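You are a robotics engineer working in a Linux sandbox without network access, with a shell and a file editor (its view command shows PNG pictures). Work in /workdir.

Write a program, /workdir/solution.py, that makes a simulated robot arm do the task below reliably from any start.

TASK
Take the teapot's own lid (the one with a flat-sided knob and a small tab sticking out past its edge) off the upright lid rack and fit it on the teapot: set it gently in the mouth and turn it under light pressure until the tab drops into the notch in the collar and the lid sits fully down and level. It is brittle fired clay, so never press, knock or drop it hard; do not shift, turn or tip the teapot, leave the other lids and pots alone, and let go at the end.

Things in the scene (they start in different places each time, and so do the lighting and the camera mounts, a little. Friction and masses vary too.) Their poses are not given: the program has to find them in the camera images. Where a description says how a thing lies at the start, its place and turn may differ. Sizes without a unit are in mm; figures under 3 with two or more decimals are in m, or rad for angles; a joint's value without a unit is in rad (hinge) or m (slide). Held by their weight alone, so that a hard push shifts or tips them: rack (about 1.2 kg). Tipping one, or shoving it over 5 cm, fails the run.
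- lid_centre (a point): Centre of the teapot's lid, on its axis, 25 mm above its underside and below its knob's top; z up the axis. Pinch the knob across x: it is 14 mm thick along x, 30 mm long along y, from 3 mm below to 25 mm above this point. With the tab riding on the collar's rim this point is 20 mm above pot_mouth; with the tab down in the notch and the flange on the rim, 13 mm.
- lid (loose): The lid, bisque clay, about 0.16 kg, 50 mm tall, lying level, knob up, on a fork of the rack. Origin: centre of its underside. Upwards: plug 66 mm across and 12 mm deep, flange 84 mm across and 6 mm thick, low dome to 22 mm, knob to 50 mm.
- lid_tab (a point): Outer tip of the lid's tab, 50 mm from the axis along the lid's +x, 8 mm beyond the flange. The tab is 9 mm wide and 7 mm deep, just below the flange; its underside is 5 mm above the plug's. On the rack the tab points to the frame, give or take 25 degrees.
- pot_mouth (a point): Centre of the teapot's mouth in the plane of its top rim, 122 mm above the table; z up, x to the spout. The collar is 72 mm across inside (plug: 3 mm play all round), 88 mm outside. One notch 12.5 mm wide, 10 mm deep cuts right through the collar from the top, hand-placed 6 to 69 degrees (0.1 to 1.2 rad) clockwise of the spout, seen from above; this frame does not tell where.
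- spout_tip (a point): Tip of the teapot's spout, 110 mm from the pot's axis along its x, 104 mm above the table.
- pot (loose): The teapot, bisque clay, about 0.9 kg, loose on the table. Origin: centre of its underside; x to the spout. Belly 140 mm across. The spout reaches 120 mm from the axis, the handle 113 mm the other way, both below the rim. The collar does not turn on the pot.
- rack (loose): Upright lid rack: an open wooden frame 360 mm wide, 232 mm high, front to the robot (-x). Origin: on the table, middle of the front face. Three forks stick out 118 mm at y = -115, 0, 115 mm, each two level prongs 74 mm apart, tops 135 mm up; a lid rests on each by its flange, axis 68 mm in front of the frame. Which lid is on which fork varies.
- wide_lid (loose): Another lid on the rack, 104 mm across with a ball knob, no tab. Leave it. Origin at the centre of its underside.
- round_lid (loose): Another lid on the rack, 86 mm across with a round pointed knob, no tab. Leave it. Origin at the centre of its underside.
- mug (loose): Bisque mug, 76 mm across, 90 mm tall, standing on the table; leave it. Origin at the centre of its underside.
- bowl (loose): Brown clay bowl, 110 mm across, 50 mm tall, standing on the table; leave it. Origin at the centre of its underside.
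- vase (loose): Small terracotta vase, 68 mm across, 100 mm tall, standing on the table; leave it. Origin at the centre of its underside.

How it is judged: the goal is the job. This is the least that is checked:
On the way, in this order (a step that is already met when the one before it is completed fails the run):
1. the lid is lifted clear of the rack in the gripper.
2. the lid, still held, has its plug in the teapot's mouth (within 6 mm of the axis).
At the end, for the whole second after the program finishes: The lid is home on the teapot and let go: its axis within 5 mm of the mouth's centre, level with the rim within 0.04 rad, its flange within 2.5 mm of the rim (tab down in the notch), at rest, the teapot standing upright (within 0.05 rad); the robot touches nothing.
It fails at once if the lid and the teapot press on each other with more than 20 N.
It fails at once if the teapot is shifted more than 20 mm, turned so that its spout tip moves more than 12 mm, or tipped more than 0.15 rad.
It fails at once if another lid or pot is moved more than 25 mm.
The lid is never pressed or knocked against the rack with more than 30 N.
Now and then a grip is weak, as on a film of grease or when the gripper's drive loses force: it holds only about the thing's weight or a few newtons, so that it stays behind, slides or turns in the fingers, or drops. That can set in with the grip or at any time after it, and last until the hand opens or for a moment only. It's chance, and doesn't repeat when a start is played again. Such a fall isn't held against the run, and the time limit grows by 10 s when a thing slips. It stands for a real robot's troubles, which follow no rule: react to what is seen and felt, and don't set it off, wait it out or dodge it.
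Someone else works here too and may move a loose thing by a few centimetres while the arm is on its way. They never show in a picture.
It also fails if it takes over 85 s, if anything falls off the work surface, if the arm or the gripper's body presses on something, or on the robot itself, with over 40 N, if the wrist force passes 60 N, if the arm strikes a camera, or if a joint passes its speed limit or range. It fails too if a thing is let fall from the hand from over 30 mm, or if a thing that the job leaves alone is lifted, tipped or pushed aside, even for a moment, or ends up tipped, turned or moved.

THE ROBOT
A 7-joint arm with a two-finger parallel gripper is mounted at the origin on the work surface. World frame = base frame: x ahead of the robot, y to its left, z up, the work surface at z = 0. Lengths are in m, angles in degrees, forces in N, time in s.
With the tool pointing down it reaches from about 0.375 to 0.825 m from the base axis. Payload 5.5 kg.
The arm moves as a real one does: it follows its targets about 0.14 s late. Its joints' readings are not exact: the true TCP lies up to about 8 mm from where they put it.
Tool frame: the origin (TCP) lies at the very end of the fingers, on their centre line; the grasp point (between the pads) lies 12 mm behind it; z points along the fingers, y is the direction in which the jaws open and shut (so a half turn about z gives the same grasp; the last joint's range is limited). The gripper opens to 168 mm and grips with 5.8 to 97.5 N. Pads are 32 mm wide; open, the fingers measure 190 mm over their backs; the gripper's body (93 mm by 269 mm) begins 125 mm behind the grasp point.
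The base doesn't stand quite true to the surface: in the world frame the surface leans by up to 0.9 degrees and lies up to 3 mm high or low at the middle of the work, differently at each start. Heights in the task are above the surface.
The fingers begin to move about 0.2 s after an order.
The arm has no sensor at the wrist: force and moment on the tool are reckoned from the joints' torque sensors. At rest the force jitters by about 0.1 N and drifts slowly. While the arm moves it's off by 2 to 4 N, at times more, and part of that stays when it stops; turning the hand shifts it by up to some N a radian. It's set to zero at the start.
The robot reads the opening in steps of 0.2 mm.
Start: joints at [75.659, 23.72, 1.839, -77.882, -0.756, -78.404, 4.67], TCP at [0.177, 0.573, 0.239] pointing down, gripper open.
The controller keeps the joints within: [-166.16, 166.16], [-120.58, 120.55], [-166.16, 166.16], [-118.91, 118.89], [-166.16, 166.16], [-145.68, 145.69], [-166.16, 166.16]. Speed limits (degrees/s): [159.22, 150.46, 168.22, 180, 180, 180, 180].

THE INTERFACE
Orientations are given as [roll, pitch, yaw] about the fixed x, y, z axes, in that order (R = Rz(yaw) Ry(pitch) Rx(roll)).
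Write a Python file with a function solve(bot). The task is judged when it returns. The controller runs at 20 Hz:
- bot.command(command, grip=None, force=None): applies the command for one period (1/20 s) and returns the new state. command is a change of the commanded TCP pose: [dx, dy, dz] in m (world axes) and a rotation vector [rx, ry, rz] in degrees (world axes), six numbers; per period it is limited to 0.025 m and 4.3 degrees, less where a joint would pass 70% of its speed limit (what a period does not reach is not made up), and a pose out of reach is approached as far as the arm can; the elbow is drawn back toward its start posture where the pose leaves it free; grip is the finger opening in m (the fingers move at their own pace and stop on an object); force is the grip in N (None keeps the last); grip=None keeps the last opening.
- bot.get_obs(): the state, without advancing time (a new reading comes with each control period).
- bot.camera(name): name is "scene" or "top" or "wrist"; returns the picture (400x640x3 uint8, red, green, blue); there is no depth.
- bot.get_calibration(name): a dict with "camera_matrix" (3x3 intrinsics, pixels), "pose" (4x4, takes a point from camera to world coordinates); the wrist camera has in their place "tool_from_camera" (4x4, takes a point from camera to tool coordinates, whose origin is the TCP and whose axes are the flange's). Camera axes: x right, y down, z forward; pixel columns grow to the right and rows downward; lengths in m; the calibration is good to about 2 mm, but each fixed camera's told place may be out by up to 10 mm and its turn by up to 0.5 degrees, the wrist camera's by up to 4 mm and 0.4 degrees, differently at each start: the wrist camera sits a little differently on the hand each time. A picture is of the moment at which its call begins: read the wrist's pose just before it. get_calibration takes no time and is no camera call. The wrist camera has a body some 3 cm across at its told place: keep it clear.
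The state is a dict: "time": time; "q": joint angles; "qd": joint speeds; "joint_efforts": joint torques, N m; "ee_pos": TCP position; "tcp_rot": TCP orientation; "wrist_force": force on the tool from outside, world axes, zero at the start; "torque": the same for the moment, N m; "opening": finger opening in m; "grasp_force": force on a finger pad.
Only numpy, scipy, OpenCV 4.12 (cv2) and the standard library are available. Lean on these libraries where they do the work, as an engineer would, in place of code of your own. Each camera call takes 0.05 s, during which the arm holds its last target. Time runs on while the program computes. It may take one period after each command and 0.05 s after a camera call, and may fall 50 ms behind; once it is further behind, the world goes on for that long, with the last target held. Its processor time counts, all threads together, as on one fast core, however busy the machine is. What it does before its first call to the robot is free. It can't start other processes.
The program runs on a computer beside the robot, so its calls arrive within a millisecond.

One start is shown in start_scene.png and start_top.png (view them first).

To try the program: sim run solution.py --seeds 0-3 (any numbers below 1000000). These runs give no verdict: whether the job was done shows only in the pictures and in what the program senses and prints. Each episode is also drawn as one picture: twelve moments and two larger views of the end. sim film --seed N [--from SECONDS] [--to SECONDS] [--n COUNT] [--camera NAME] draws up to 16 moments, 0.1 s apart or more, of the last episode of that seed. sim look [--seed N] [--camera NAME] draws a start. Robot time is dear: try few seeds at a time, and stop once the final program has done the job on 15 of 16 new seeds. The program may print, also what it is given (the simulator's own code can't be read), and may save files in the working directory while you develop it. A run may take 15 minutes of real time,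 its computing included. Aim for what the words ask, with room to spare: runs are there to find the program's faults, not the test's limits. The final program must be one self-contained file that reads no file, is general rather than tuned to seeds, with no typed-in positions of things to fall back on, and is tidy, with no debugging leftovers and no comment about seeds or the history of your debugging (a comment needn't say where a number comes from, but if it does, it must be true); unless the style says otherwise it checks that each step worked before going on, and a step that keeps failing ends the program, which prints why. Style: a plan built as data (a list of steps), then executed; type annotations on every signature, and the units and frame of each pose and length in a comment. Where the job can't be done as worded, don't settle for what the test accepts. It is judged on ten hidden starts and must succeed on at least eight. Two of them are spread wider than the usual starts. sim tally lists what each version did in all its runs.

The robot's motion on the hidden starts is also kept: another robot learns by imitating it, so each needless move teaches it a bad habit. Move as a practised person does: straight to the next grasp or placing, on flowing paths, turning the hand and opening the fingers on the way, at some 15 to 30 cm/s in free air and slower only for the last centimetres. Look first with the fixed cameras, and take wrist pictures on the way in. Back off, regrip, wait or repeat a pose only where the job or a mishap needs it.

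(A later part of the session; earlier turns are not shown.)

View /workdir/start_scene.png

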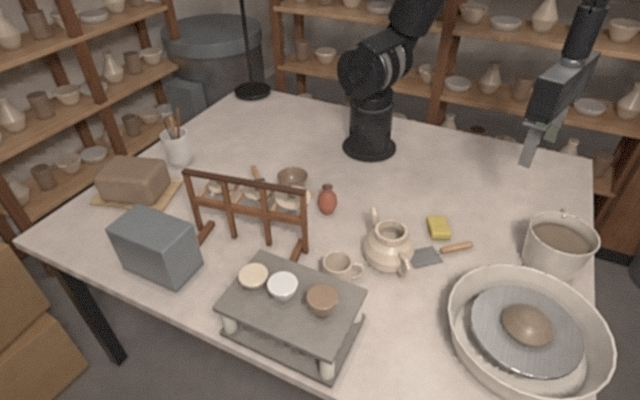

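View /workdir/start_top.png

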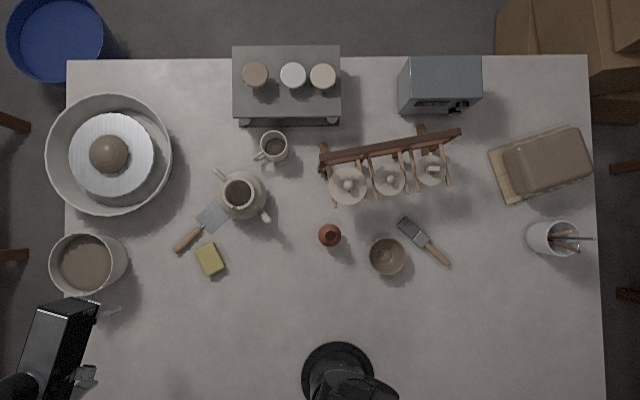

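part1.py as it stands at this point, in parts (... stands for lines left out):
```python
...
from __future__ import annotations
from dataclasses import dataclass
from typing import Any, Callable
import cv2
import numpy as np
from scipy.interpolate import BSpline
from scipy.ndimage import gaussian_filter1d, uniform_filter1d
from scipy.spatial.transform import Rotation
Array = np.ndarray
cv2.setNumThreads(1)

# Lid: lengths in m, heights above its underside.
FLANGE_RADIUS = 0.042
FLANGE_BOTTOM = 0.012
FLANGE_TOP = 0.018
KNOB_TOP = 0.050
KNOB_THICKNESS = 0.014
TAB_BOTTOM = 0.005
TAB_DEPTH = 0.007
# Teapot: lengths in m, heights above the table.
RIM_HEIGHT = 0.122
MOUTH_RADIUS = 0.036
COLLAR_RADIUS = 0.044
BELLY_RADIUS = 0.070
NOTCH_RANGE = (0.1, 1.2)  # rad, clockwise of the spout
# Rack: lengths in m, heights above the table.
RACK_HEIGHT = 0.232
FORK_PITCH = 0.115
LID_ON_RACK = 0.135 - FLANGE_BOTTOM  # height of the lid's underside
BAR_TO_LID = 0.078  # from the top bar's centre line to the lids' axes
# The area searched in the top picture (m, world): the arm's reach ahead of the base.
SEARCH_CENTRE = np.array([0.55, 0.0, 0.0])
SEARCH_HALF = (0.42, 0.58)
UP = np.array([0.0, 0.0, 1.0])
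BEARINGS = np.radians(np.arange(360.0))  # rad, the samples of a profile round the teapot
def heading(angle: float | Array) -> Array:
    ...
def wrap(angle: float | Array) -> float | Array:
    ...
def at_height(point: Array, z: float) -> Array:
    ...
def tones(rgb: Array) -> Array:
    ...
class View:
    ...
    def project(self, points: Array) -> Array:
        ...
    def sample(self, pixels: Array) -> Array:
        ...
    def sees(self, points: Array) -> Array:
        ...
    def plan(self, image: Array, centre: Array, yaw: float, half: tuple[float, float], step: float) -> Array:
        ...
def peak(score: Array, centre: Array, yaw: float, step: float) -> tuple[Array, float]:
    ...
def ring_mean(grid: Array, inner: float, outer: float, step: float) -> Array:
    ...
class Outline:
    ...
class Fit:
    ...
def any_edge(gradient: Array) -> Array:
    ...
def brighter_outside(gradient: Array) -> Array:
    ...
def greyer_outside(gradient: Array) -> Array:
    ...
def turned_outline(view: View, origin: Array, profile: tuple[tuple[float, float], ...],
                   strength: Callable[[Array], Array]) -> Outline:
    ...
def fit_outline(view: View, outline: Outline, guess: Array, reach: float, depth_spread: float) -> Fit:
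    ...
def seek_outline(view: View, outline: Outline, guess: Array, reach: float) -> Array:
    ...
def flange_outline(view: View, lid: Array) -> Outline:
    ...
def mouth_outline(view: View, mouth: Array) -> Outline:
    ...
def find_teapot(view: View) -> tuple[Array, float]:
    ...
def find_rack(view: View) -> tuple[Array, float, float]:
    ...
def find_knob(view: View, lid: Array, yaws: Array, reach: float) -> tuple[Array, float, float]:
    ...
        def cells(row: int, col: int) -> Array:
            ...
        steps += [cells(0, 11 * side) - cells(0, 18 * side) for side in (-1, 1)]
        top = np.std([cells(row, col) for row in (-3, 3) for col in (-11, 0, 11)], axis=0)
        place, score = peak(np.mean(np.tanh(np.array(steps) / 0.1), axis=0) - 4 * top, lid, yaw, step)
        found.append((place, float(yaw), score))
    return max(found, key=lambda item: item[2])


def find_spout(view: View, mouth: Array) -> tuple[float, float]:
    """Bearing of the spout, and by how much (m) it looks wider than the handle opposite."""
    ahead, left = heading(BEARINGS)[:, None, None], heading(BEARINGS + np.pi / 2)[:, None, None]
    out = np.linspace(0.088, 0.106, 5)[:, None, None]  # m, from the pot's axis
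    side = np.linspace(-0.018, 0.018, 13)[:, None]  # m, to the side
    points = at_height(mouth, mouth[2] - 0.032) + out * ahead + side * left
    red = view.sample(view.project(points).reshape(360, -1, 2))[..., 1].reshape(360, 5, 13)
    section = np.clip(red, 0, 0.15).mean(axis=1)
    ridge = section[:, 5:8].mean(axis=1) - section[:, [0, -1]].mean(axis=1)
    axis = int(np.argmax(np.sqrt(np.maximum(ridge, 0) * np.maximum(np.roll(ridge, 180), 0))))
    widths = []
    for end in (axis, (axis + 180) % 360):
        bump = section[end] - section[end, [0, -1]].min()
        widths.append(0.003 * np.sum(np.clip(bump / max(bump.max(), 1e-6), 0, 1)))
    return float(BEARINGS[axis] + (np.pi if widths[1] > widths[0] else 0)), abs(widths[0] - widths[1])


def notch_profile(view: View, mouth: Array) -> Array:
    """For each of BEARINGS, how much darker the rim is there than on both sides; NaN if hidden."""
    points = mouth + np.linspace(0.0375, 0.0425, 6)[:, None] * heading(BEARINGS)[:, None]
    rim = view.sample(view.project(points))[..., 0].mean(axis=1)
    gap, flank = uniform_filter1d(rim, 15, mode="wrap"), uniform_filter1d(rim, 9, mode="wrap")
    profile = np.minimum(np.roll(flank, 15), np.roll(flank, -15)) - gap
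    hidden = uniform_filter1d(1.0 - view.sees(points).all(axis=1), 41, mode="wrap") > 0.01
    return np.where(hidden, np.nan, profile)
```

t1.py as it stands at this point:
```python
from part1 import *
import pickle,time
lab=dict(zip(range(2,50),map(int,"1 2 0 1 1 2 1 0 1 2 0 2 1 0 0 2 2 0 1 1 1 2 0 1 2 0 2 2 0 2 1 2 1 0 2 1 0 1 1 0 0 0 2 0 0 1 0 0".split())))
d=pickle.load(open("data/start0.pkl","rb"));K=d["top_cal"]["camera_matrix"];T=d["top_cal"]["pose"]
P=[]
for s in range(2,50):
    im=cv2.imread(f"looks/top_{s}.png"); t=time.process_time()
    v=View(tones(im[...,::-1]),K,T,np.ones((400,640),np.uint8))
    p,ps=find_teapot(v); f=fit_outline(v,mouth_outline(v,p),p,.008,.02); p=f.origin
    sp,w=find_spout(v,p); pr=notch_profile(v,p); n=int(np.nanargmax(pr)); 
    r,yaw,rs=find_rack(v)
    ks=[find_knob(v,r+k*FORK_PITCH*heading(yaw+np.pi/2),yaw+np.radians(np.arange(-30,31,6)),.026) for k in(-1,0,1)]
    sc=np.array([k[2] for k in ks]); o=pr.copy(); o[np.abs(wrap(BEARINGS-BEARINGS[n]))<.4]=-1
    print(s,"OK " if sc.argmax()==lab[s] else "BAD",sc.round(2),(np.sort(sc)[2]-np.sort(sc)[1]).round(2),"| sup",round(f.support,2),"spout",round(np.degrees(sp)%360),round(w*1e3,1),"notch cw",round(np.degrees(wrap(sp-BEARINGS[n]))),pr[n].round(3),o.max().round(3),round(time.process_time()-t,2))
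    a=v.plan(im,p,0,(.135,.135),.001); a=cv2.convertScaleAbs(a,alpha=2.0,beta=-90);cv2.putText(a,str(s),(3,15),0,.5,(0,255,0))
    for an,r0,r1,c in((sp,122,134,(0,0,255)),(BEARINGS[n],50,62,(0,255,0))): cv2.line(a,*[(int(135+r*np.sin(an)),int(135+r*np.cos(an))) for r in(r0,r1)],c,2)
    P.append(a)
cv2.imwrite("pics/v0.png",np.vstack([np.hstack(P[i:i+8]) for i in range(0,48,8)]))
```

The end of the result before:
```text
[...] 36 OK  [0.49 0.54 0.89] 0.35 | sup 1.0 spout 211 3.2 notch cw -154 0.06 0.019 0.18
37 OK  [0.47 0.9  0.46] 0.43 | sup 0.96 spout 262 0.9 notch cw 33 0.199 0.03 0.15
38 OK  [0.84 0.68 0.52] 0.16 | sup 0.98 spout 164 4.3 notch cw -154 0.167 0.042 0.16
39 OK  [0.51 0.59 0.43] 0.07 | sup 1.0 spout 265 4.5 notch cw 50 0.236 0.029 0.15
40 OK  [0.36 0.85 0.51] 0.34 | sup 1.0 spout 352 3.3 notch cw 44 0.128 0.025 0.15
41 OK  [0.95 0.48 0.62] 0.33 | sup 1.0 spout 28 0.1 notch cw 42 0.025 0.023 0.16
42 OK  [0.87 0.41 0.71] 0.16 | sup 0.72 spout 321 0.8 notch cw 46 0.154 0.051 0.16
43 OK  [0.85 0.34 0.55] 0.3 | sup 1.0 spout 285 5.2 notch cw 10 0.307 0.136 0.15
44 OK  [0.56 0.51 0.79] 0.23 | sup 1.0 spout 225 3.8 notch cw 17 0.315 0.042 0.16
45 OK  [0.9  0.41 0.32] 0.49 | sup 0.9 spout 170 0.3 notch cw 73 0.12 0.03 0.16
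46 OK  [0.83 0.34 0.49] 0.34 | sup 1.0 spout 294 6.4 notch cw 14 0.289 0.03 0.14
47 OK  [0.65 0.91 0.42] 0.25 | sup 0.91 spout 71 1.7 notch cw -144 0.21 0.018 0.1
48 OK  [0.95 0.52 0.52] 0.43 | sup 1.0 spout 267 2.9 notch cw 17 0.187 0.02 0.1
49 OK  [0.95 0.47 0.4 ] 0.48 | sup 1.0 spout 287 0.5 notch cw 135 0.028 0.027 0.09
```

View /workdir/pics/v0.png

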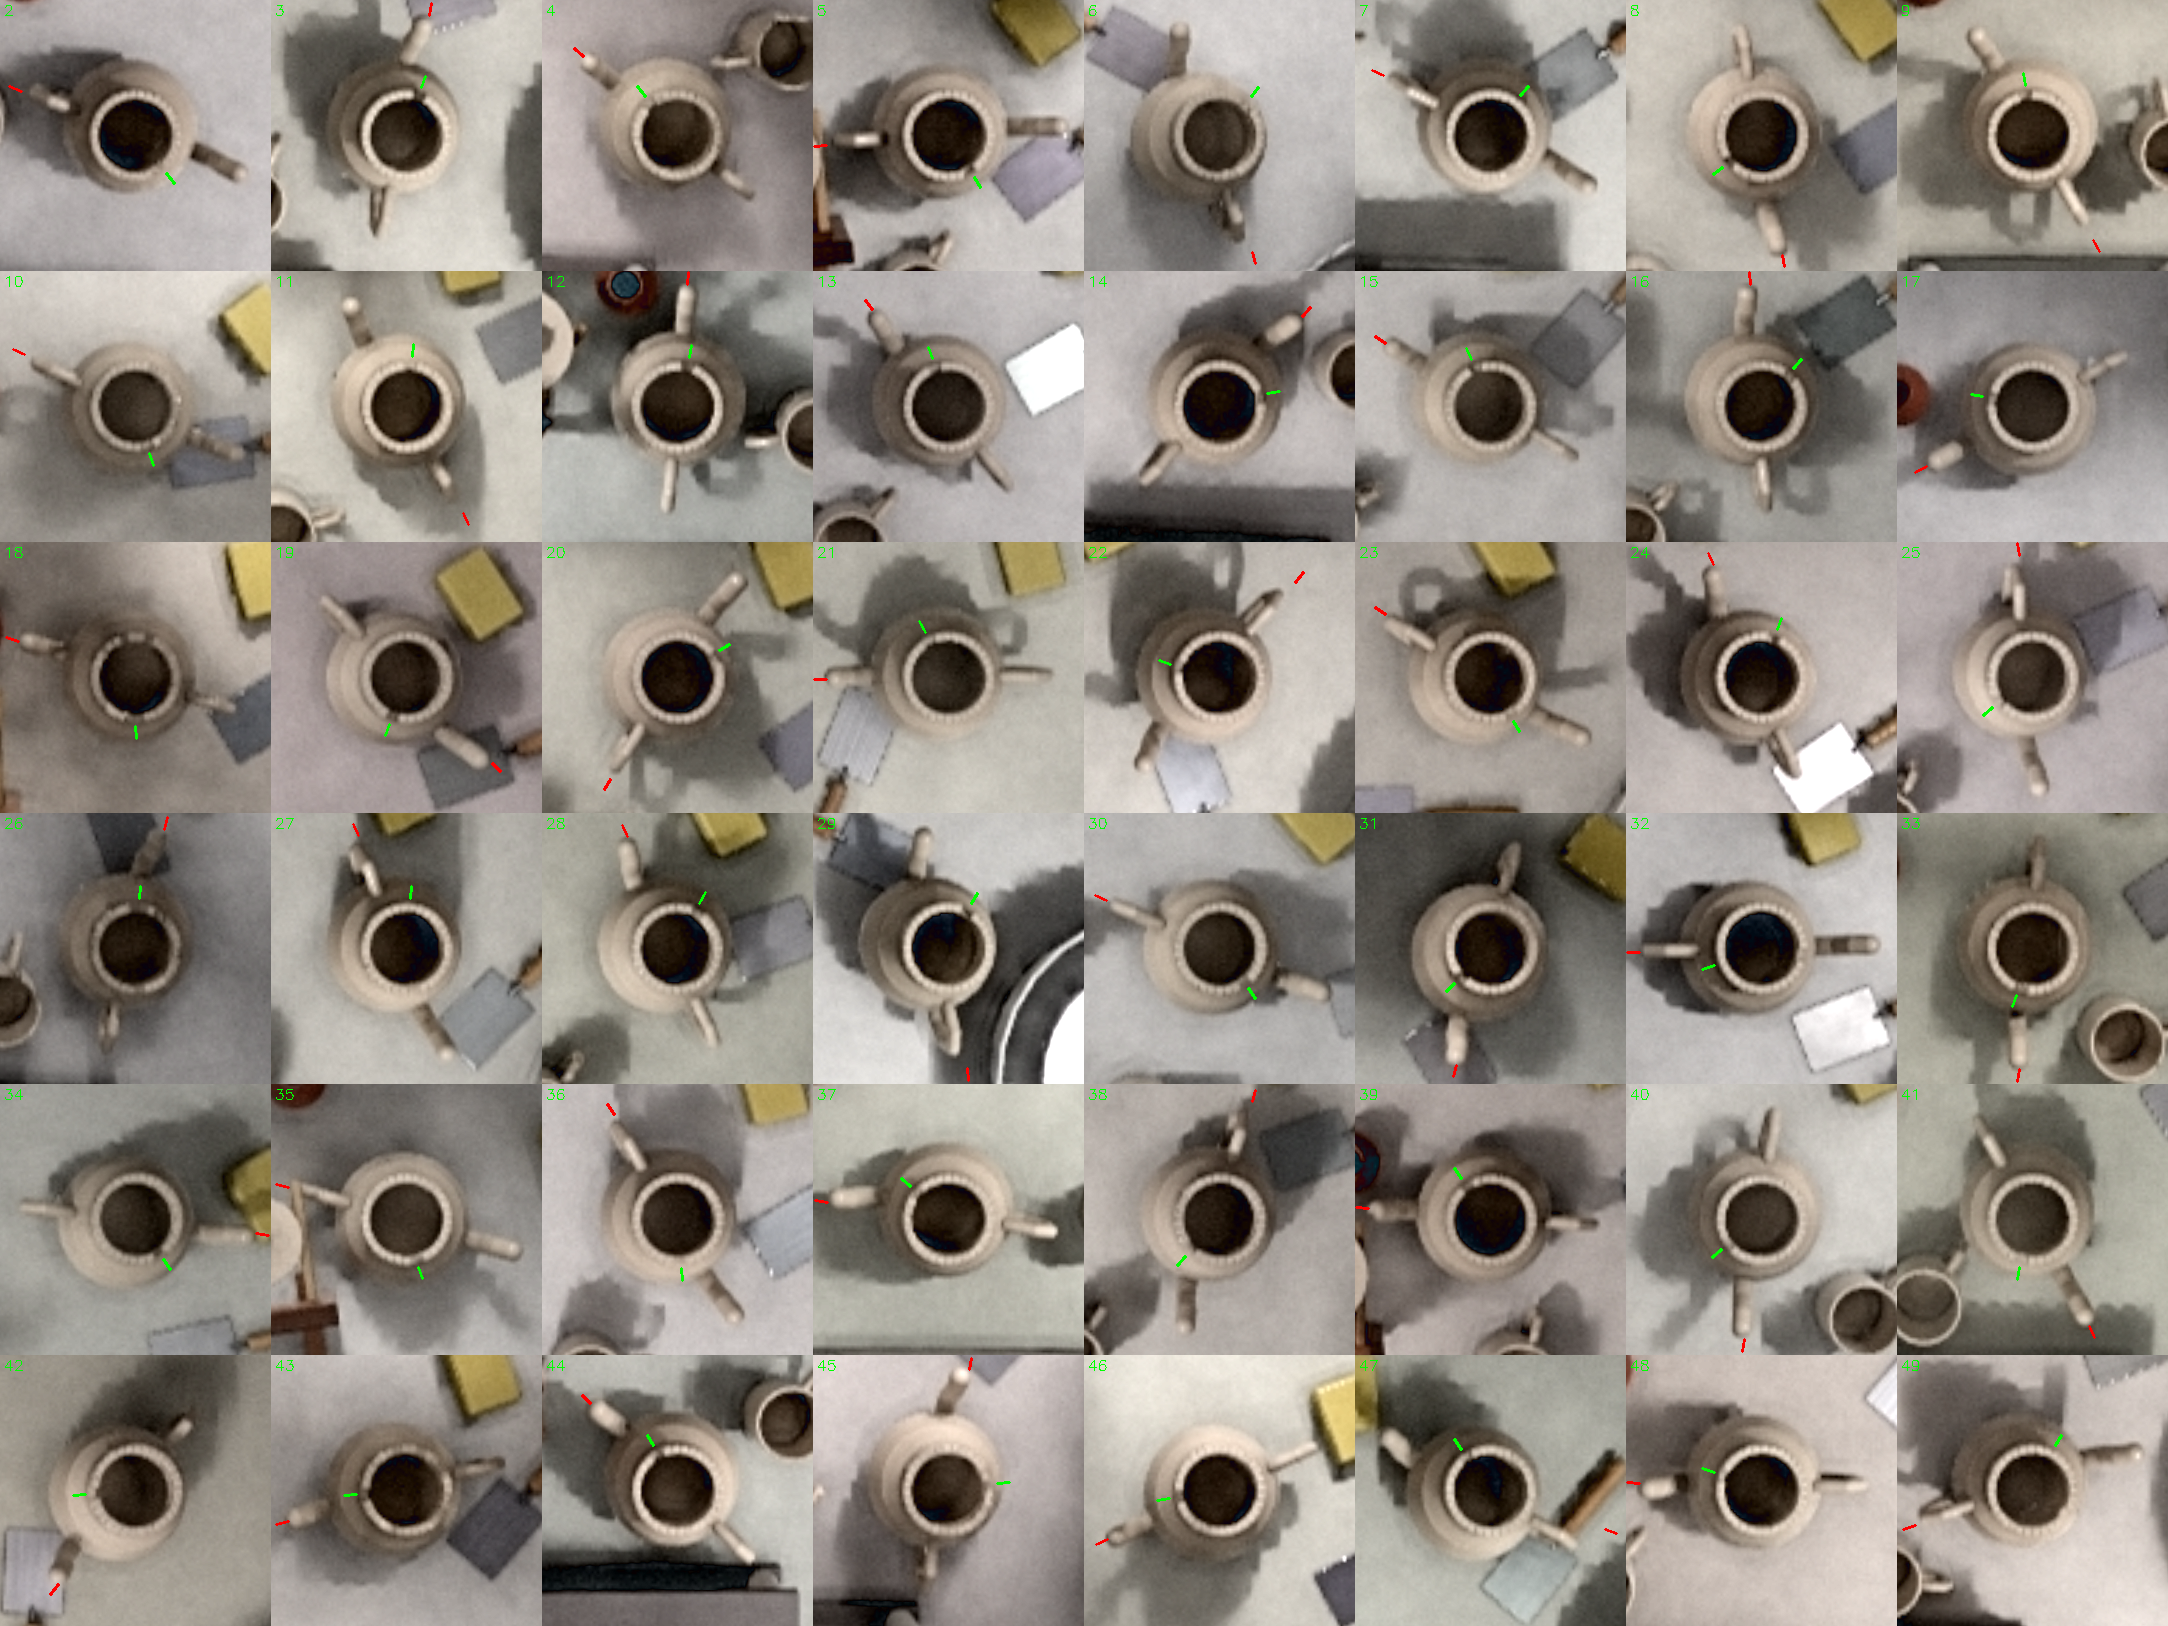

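```bash
cd /workdir; cat >> part1.py <<'E'
E
cat > t2.py <<'E'
from part1 import *
import pickle
ONE=np.ones((400,640),np.uint8)
def side(v,im,mouth,yaw):
    # image resampled on the vertical plane through spout and handle
    r,z=np.meshgrid(np.arange(-140,140,.4),np.arange(150,-20,-.4))
    p=mouth-RIM_HEIGHT*UP+r[...,None]*1e-3*heading(yaw)+z[...,None]*1e-3*UP
    a=cv2.remap(im,v.project(p).astype(np.float32),None,cv2.INTER_CUBIC)[...,::-1].copy()
    for k in range(-140,140,20): cv2.line(a,(int((k+140)/.4),0),(int((k+140)/.4),425),(0,255,0) if k==0 else (255,255,0),1)
    for k in range(0,150,20): cv2.line(a,(0,int((150-k)/.4)),(700,int((150-k)/.4)),(255,255,0),1)
    return a
out=[]
for i in(0,1):
    d=pickle.load(open(f"data/start{i}.pkl","rb"))
    v=View(tones(d["top"]),d["top_cal"]["camera_matrix"],d["top_cal"]["pose"],ONE)
    p,_=find_teapot(v);p=fit_outline(v,mouth_outline(v,p),p,.008,.003).origin; sp,_=find_spout(v,p)
    s=View(tones(d["scene"]),d["scene_cal"]["camera_matrix"],d["scene_cal"]["pose"],ONE)
    q=seek_outline(s,mouth_outline(s,p),p,.04);f=fit_outline(s,mouth_outline(s,q),q,.005,.003);print(p,f,np.degrees(sp))
    out.append(side(s,d["scene"],f.origin,sp))
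d=pickle.load(open("data/fly0.pkl","rb"))
v=View(tones(d["top"]),d["cal"]["camera_matrix"],d["cal"]["pose"],ONE)
p,_=find_teapot(v);p=fit_outline(v,mouth_outline(v,p),p,.008,.003).origin; sp,_=find_spout(v,p)
for k in(5,6):
    o,im=d["shots"][k];T=np.eye(4);T[:3,:3]=Rotation.from_euler("xyz",o["tcp_rot"],degrees=True).as_matrix();T[:3,3]=o["ee_pos"]
    w=View(tones(im),d["wc"]["camera_matrix"],T@d["wc"]["tool_from_camera"],ONE)
    q=seek_outline(w,mouth_outline(w,p),p,.04);f=fit_outline(w,mouth_outline(w,q),q,.004,.008);print(p,f)
    out.append(side(w,im,f.origin,sp))
cv2.imwrite("pics/v.png",np.vstack([np.hstack(out[:2]),np.hstack(out[2:])]))
E
python3 t2.py
```

View /workdir/pics/v.png

```text
[0.55305345 0.23519074 0.12147217] Fit(origin=array([0.56789148, 0.21998156, 0.12148958]), support=0.8777777777777778, seen=1.0) 339.0
[0.49608209 0.30518496 0.12122937] Fit(origin=array([0.46309953, 0.29935003, 0.1224521 ]), support=0.7777777777777778, seen=1.0) 328.0
[0.58280796 0.17114906 0.12088524] Fit(origin=array([0.58100573, 0.16892557, 0.12050785]), support=0.9722222222222222, seen=0.4)
[0.58280796 0.17114906 0.12088524] Fit(origin=array([0.58178911, 0.17004342, 0.12212783]), support=0.7333333333333333, seen=1.0)
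```

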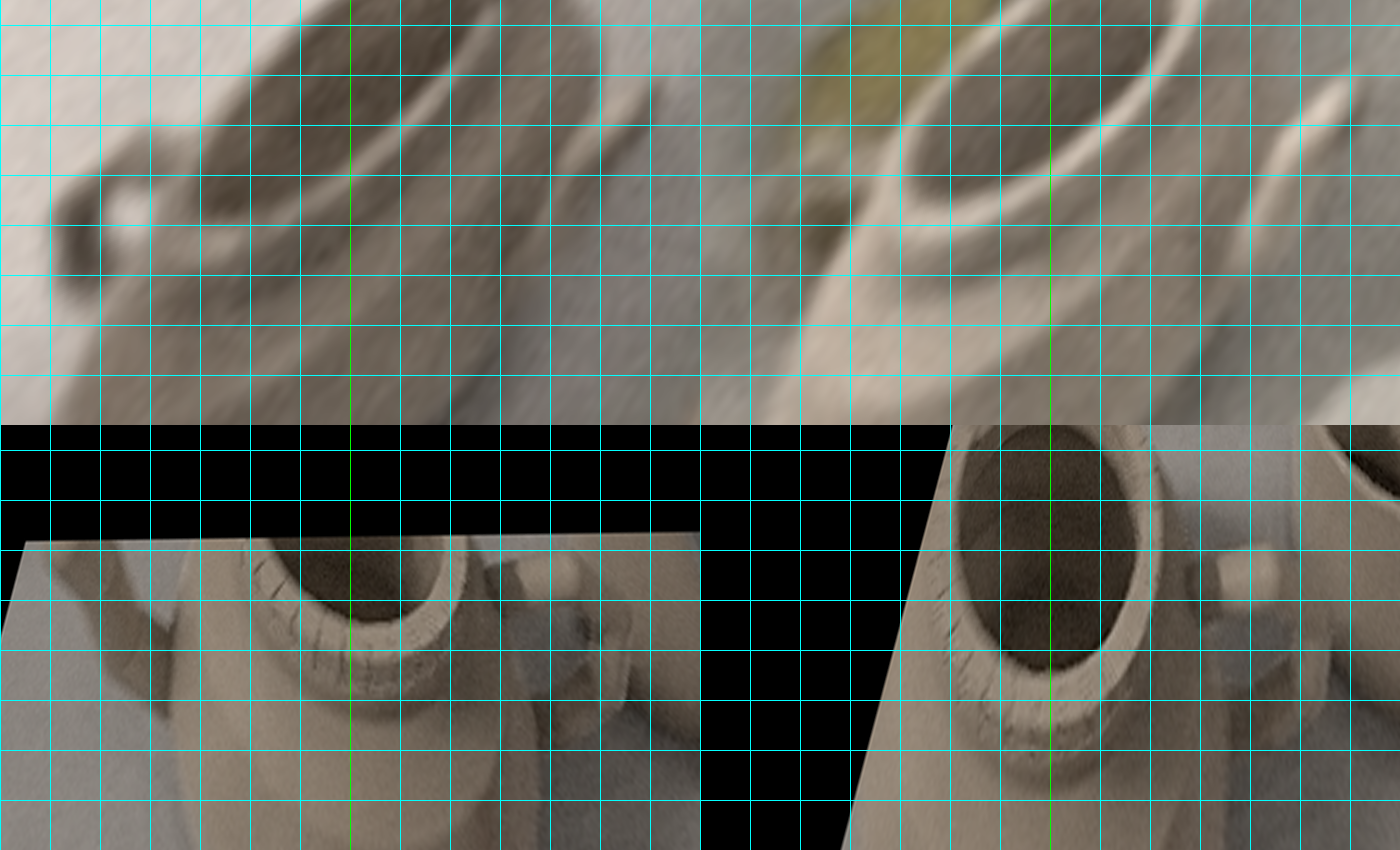

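```bash
cd /workdir; python3 - <<'E'
s=open("part1.py").read()
a=s.index("def find_spout"); b=s.index("def notch_profile")
s=s[:a]+'''def spout_profile(view: View, mouth: Array) -> Array:
    """For each of BEARINGS, how well spout and handle cover clay if the spout points there."""
    foot, zoom = mouth - RIM_HEIGHT * UP, 2.0
    scale = zoom * view.matrix[0, 0] / ((mouth - view.pose[:3, 3]) @ view.pose[:3, 2])  # cells per m
    size = int(0.3 * scale)
    corner = view.project(foot + 0.07 * UP) - size / 2 / zoom
    red = view.sample(corner + np.stack(np.meshgrid(np.arange(size), np.arange(size)), -1) / zoom)[..., 1]

    def cells(points: Array) -> Array:
        return np.rint((view.project(points) - corner) * zoom).astype(np.int32)

    body = np.zeros((size, size), np.uint8)
    rings = [foot + (radius + 0.004) * heading(BEARINGS[::15]) + height * UP
             for radius, height in (*BELLY, (COLLAR_RADIUS, RIM_HEIGHT))]
    cv2.fillConvexPoly(body, cv2.convexHull(cells(np.vstack(rings))), 1)
    clay = red / max(np.percentile(red[body > 0], 35), 0.02)
    evidence = np.interp(clay, [0.1, 0.9, 1.8, 2.5], [-1, 1, 1, 0]).astype(np.float32) * (body == 0)
    scores = []
    for bearing in BEARINGS[::4]:
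        cover = np.zeros_like(body)
        for path, width in (SPOUT, HANDLE):
            line = np.array([foot + out * heading(bearing) + height * UP for out, height in path])
            cv2.polylines(cover, [cells(line)], False, 1, max(1, round(width * scale) - 1))
        scores.append(cv2.mean(evidence, cover)[0] * cv2.countNonZero(cover) / (0.04 * scale) ** 2)
    return np.interp(BEARINGS, BEARINGS[::4], scores, period=2 * np.pi)


def find_own_lid(view: View, middle: Array, rack_yaw: float) -> list[tuple[Array, float]]:
    """The three lids as (place in m, world; tab's yaw), the likeliest to be the teapot's first."""
    found = []
    for fork in (-1, 0, 1):
        guess = middle + fork * FORK_PITCH * heading(rack_yaw + np.pi / 2)
        fits = [fit_outline(view, turned_outline(view, guess, ((radius, FLANGE_TOP),), any_edge), guess, 0.024, 0.003)
                for radius in (FLANGE_RADIUS, WIDE_LID_RADIUS)]
        place = max(fits, key=lambda fit: fit.support).origin
        _, yaw, score = find_knob(view, place, rack_yaw + np.radians(np.arange(-32.0, 33.0, 4.0)), 0.004)
        found.append((score - 0.5 * max(fits[1].support - fits[0].support, 0), place, yaw))
    DBG[:]=[f[0] for f in found]
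    return [(place, yaw) for _, place, yaw in sorted(found, key=lambda item: -item[0])]

DBG=[]
'''+s[b:]
s=s.replace('''BELLY_RADIUS = 0.070
''','''BELLY = ((0.062, 0.020), (0.070, 0.045), (0.070, 0.065), (0.060, 0.088))  # (radius, height) rings
# Tubes as ((distance towards the spout, height), ...) and width, measured in pictures.
SPOUT = (((0.070, 0.048), (0.090, 0.066), (0.100, 0.088), (0.110, 0.104)), 0.019)
HANDLE = (((-0.058, 0.090), (-0.088, 0.090), (-0.107, 0.068), (-0.102, 0.042), (-0.070, 0.028)), 0.012)
''').replace("KNOB_TOP = 0.050\n","KNOB_TOP = 0.050\nWIDE_LID_RADIUS = 0.052\n")
open("part1.py","w").write(s)
t=open("t1.py").read()
t=t.replace("sp,w=find_spout(v,p);","spp=spout_profile(v,p);k=spp.argmax();sp=BEARINGS[k];w=(spp[k]-np.roll(spp,-k)[150:210].max())/10;")
a=t.index("    ks=");b=t.index("o=pr.copy")
t=t[:a]+"    find_own_lid(v,r,yaw);sc=np.array(DBG); "+t[b:]
open("t1.py","w").write(t)
E
python3 t1.py
```

```text
2 OK  [-0.02  0.88 -0.04] 0.9 | sup 1.0 spout 68 6.4 notch cw 29 0.047 0.032 0.16
3 OK  [0.26 0.25 0.95] 0.69 | sup 1.0 spout 168 5.8 notch cw 6 0.475 0.036 0.15
4 OK  [0.78 0.29 0.12] 0.49 | sup 0.77 spout 232 23.5 notch cw 13 0.153 0.032 0.14
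5 OK  [-0.02  0.84  0.13] 0.71 | sup 1.0 spout 96 5.5 notch cw 64 0.284 0.043 0.19
6 OK  [ 0.33  0.82 -0.06] 0.49 | sup 0.92 spout 196 19.9 notch cw 56 0.041 0.036 0.19
7 OK  [0.4  0.21 0.89] 0.48 | sup 1.0 spout 60 6.9 notch cw -82 0.019 0.019 0.19
8 OK  [0.21 0.75 0.06] 0.54 | sup 1.0 spout 8 13.2 notch cw 58 0.387 0.029 0.18
9 OK  [ 0.8  -0.07  0.06] 0.74 | sup 0.94 spout 212 7.9 notch cw 24 0.278 0.022 0.18
10 OK  [0.29 0.86 0.07] 0.57 | sup 1.0 spout 64 8.8 notch cw 47 0.087 0.047 0.18
11 OK  [0.14 0.27 0.82] 0.54 | sup 1.0 spout 208 10.6 notch cw 35 0.098 0.023 0.18
12 OK  [0.59 0.45 0.06] 0.14 | sup 1.0 spout 176 23.4 notch cw 10 0.377 0.038 0.19
13 OK  [0.01 0.04 0.81] 0.77 | sup 1.0 spout 220 16.1 notch cw 22 0.217 0.02 0.2
14 OK  [0.57 0.8  0.2 ] 0.22 | sup 1.0 spout 140 4.6 notch cw 36 0.194 0.034 0.21
15 OK  [0.58 0.17 0.31] 0.27 | sup 0.87 spout 240 20.1 notch cw 38 0.269 0.019 0.17
16 OK  [ 0.56  0.1  -0.02] 0.46 | sup 0.78 spout 188 13.3 notch cw 49 0.209 0.017 0.17
17 OK  [0.04 0.18 0.83] 0.64 | sup 1.0 spout 300 28.3 notch cw 41 0.183 0.032 0.18
18 OK  [ 0.25 -0.17  0.49] 0.24 | sup 1.0 spout 252 30.5 notch cw -109 0.192 0.17 0.15
19 OK  [0.46 0.02 0.13] 0.33 | sup 0.98 spout 44 6.5 notch cw 63 0.292 0.016 0.17
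20 OK  [ 0.28  0.7  -0.07] 0.42 | sup 1.0 spout 148 16.3 notch cw 26 0.134 0.017 0.19
21 OK  [-0.02  0.81  0.27] 0.54 | sup 1.0 spout 272 18.5 notch cw 65 0.141 0.016 0.2
22 OK  [0.28 0.94 0.19] 0.66 | sup 1.0 spout 320 20.9 notch cw 65 0.234 0.038 0.15
23 OK  [0.43 0.49 0.82] 0.33 | sup 0.83 spout 56 17.8 notch cw 28 0.059 0.014 0.13
24 OK  [ 0.82 -0.1   0.19] 0.64 | sup 1.0 spout 204 21.5 notch cw 43 0.313 0.016 0.15
25 OK  [0.32 0.38 0.15] 0.06 | sup 0.89 spout 4 15.0 notch cw 56 0.126 0.034 0.12
26 OK  [0.11 0.33 0.8 ] 0.47 | sup 1.0 spout 168 15.3 notch cw -7 0.196 0.143 0.12
27 OK  [0.76 0.06 0.15] 0.61 | sup 0.87 spout 24 5.4 notch cw -151 0.036 0.035 0.13
28 OK  [0.27 0.07 0.74] 0.47 | sup 0.78 spout 204 13.4 notch cw 51 0.195 0.032 0.14
29 OK  [0.17 0.25 0.89] 0.64 | sup 1.0 spout 192 14.1 notch cw 40 0.363 0.028 0.15
30 OK  [ 0.48 -0.15  0.21] 0.27 | sup 1.0 spout 68 16.7 notch cw 32 0.125 0.023 0.14
31 OK  [ 0.38 -0.03  0.8 ] 0.41 | sup 1.0 spout 344 1.0 notch cw 29 0.358 0.035 0.14
32 OK  [ 0.25  0.89 -0.07] 0.64 | sup 1.0 spout 92 18.0 notch cw 162 0.023 0.02 0.13
33 OK  [0.33 0.09 0.91] 0.57 | sup 1.0 spout 352 13.8 notch cw 10 0.185 0.048 0.13
34 OK  [0.24 0.89 0.4 ] 0.49 | sup 1.0 spout 84 21.9 notch cw 49 0.242 0.016 0.13
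35 OK  [ 0.8  -0.    0.33] 0.46 | sup 1.0 spout 252 7.6 notch cw -123 0.12 0.025 0.15
36 OK  [0.33 0.07 0.91] 0.58 | sup 1.0 spout 32 13.4 notch cw 27 0.06 0.019 0.15
37 OK  [0.11 0.89 0.39] 0.5 | sup 0.96 spout 260 7.5 notch cw 31 0.199 0.03 0.13
38 OK  [0.83 0.59 0.33] 0.24 | sup 0.98 spout 344 6.8 notch cw 26 0.167 0.042 0.13
39 OK  [-0.16  0.48  0.23] 0.25 | sup 1.0 spout 268 14.6 notch cw 53 0.236 0.029 0.13
40 OK  [-0.09  0.87  0.23] 0.64 | sup 1.0 spout 352 12.2 notch cw 44 0.128 0.025 0.13
41 OK  [0.93 0.27 0.55] 0.38 | sup 1.0 spout 28 26.7 notch cw 42 0.025 0.023 0.13
42 OK  [0.86 0.09 0.27] 0.58 | sup 0.72 spout 320 6.5 notch cw 45 0.154 0.051 0.13
43 OK  [0.89 0.01 0.37] 0.52 | sup 1.0 spout 284 22.9 notch cw 9 0.307 0.136 0.14
44 OK  [0.3  0.13 0.79] 0.49 | sup 1.0 spout 44 0.7 notch cw -164 0.315 0.042 0.14
45 OK  [0.91 0.26 0.1 ] 0.66 | sup 0.9 spout 172 14.0 notch cw 75 0.12 0.03 0.2
46 OK  [0.84 0.14 0.31] 0.53 | sup 1.0 spout 296 7.6 notch cw 16 0.289 0.03 0.2
47 OK  [0.2  0.91 0.03] 0.7 | sup 0.91 spout 240 13.8 notch cw 25 0.21 0.018 0.2
48 OK  [0.92 0.17 0.35] 0.57 | sup 1.0 spout 268 15.1 notch cw 18 0.187 0.02 0.19
49 OK  [0.95 0.26 0.2 ] 0.69 | sup 1.0 spout 108 18.4 notch cw -44 0.028 0.027 0.21
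```

```bash
cd /workdir; cat > t3.py <<'E'
from part1 import *
import pickle
ONE=np.ones((400,640),np.uint8)
def pad_outline(opening):
    pts,nrm=[],[]
    for side in(-1,1):
        y=side*opening/2
        for x in np.linspace(-.013,.013,14): pts.append([x,y,0]);nrm.append([0,-side,0])
        for z in np.linspace(-.003,-.022,8): pts.append([-.016,y,z]);nrm.append([-1,0,0])
        for t in np.linspace(.003,.008,5): pts.append([.016,y+side*t,0]);nrm.append([1,0,0])
    return Outline(np.array(pts),np.array(nrm,float),any_edge)
out=[]
D=[(lambda d:(d["wrist"],d["obs"],d["wrist_cal"]))(pickle.load(open(f"data/start{i}.pkl","rb"))) for i in(0,1)]
f=pickle.load(open("data/fly0.pkl","rb"));D+=[(f["shots"][k][1],f["shots"][k][0],f["wc"]) for k in(0,1,3)]
for im,o,c in D:
    v=View(tones(im),c["camera_matrix"],c["tool_from_camera"],ONE)
    ol=pad_outline(o["opening"]); ft=fit_outline(v,ol,np.zeros(3),.007,.003);print(o["opening"],ft)
    a=cv2.resize(im[185:315,120:600,::-1],None,fx=4,fy=4,interpolation=cv2.INTER_CUBIC)
    for p in v.project(ft.origin+ol.points): cv2.circle(a,tuple(np.rint((p-[120,185]+.5)*4-.5).astype(int)),1,(0,0,255),-1)
    out.append(a)
cv2.imwrite("pics/v.png",np.vstack(out[:4]))
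E
python3 t3.py
```

View /workdir/pics/v.png

```text
0.167688 Fit(origin=array([ 0.00059656, -0.0024579 , -0.00135602]), support=0.7592592592592593, seen=1.0)
0.167688 Fit(origin=array([-0.00033284,  0.0010554 , -0.00169864]), support=0.8333333333333334, seen=1.0)
0.162945 Fit(origin=array([-0.0002036 ,  0.00136019, -0.00123868]), support=0.7592592592592593, seen=1.0)
0.100521 Fit(origin=array([-0.00056754,  0.00116858, -0.00307999]), support=0.7777777777777778, seen=1.0)
0.044982 Fit(origin=array([-0.00191938,  0.00205013,  0.00302398]), support=0.8518518518518519, seen=1.0)
```

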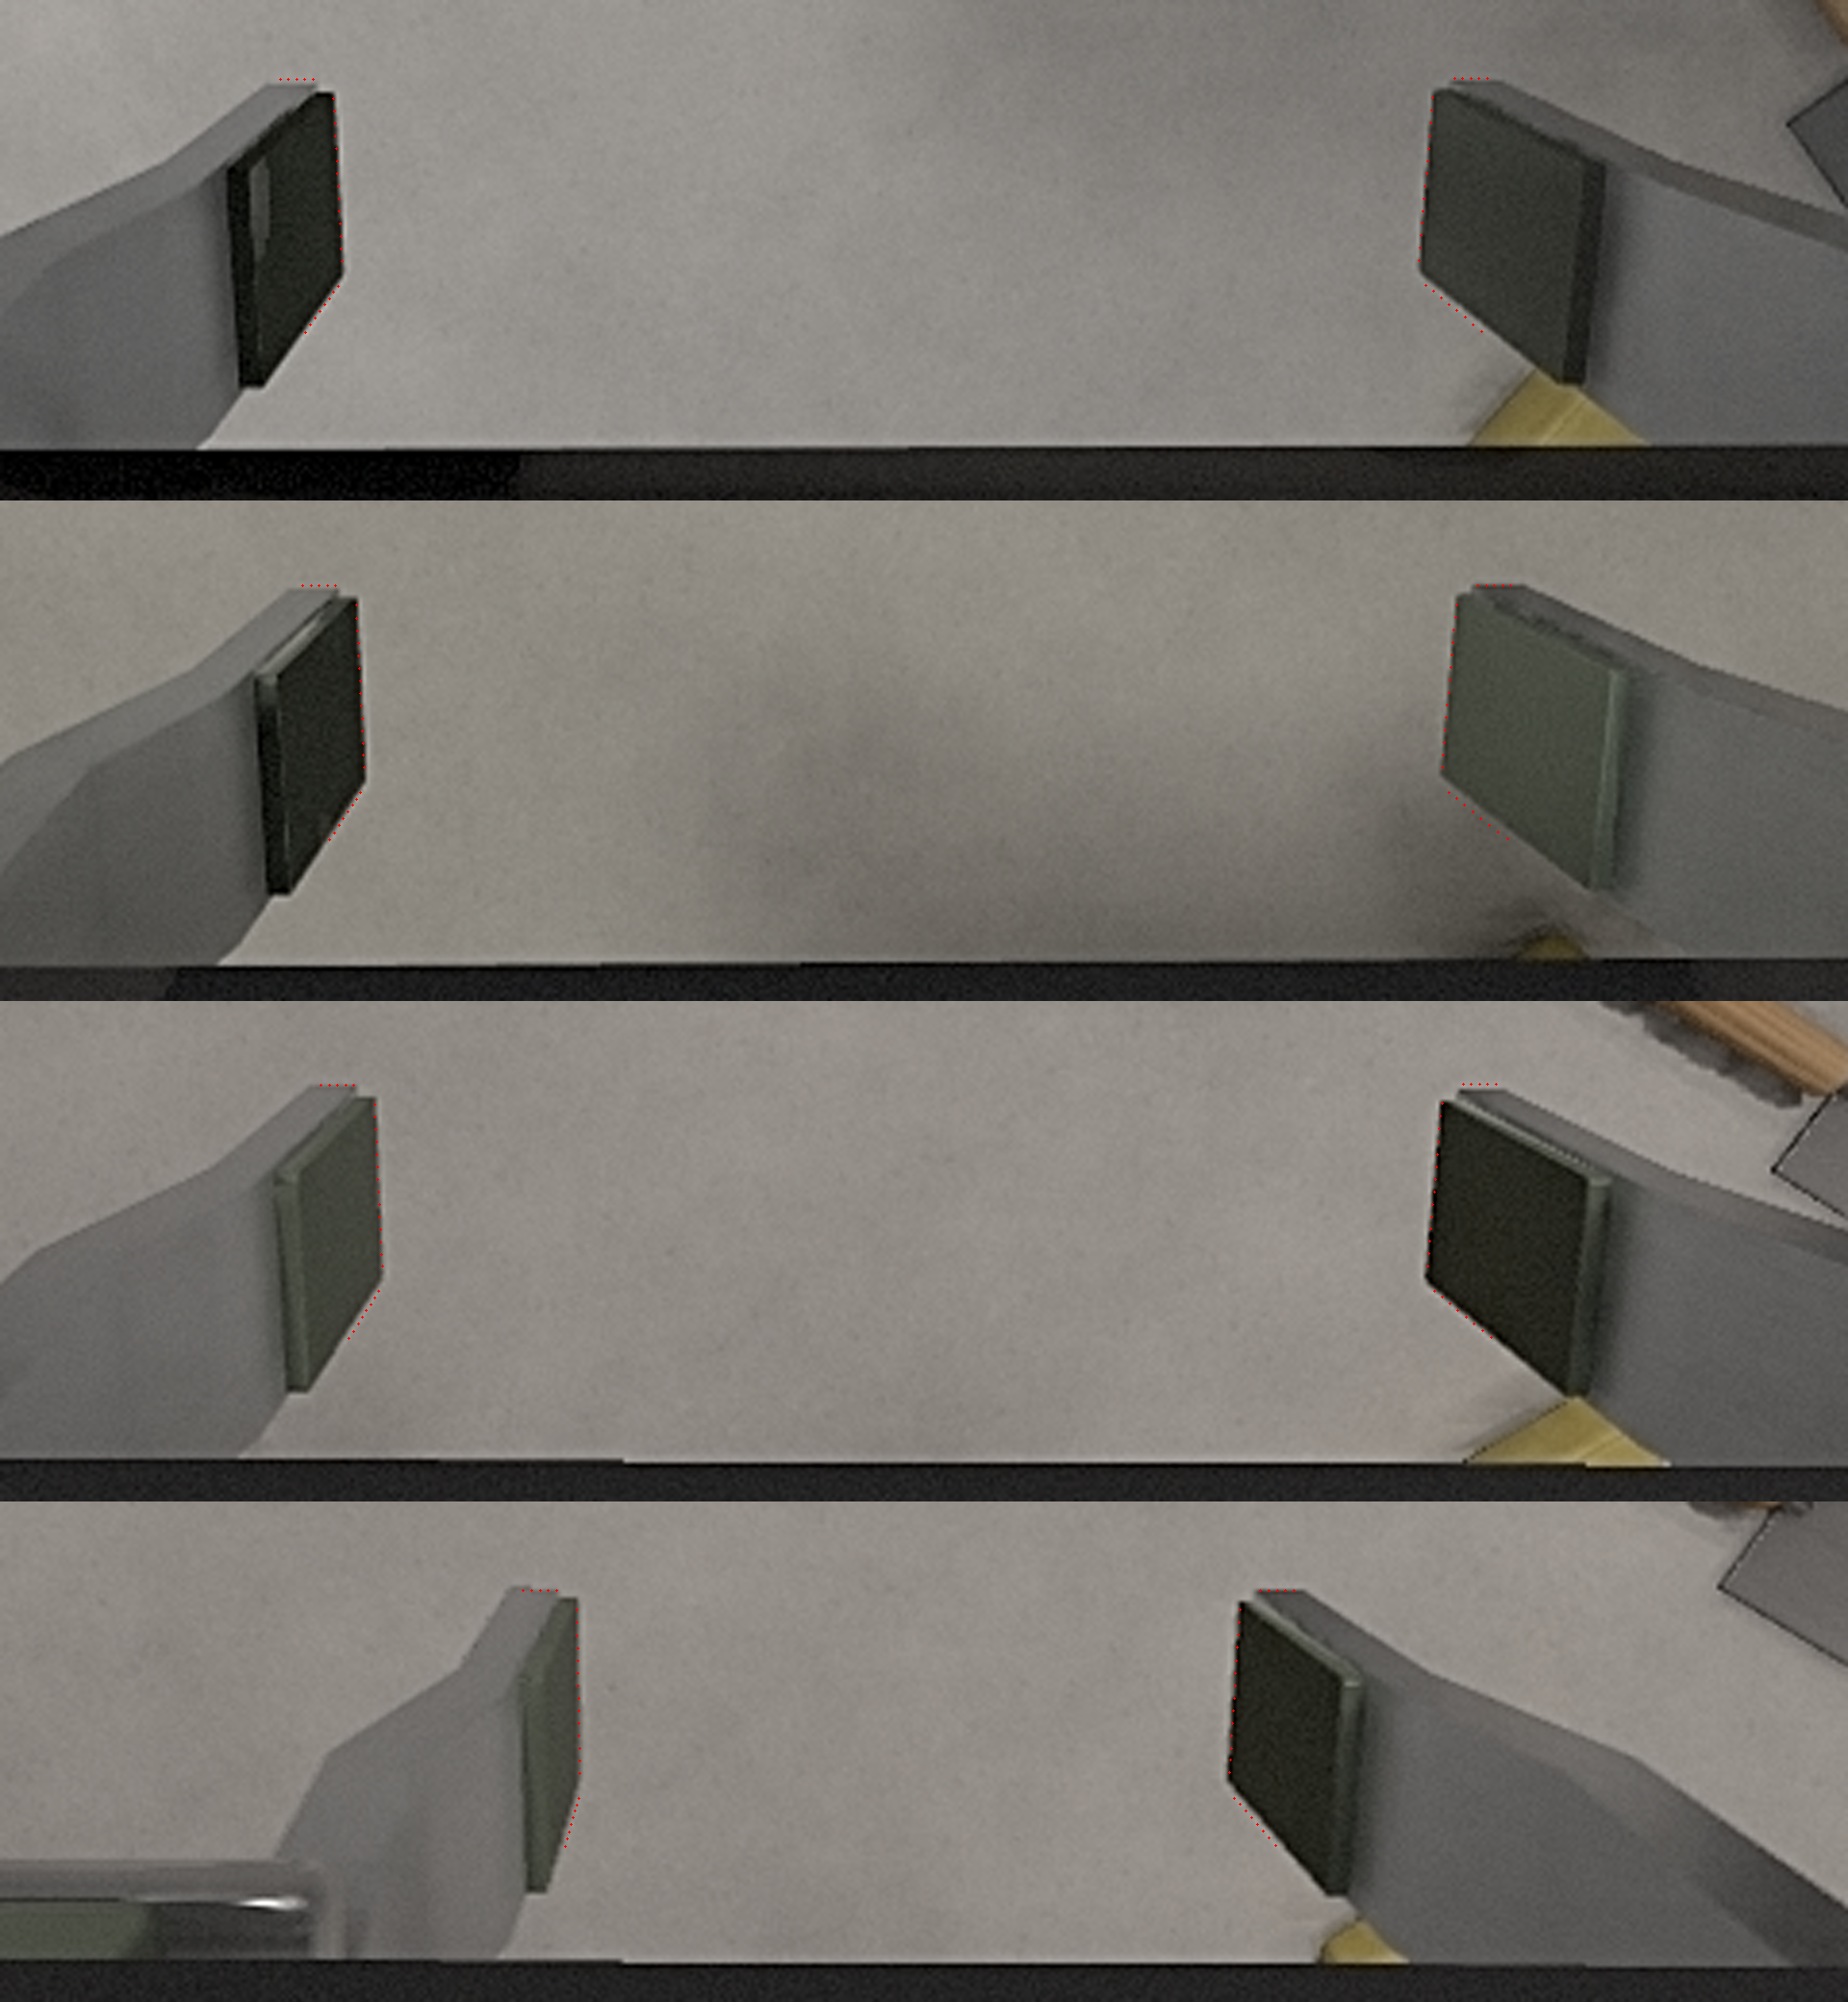

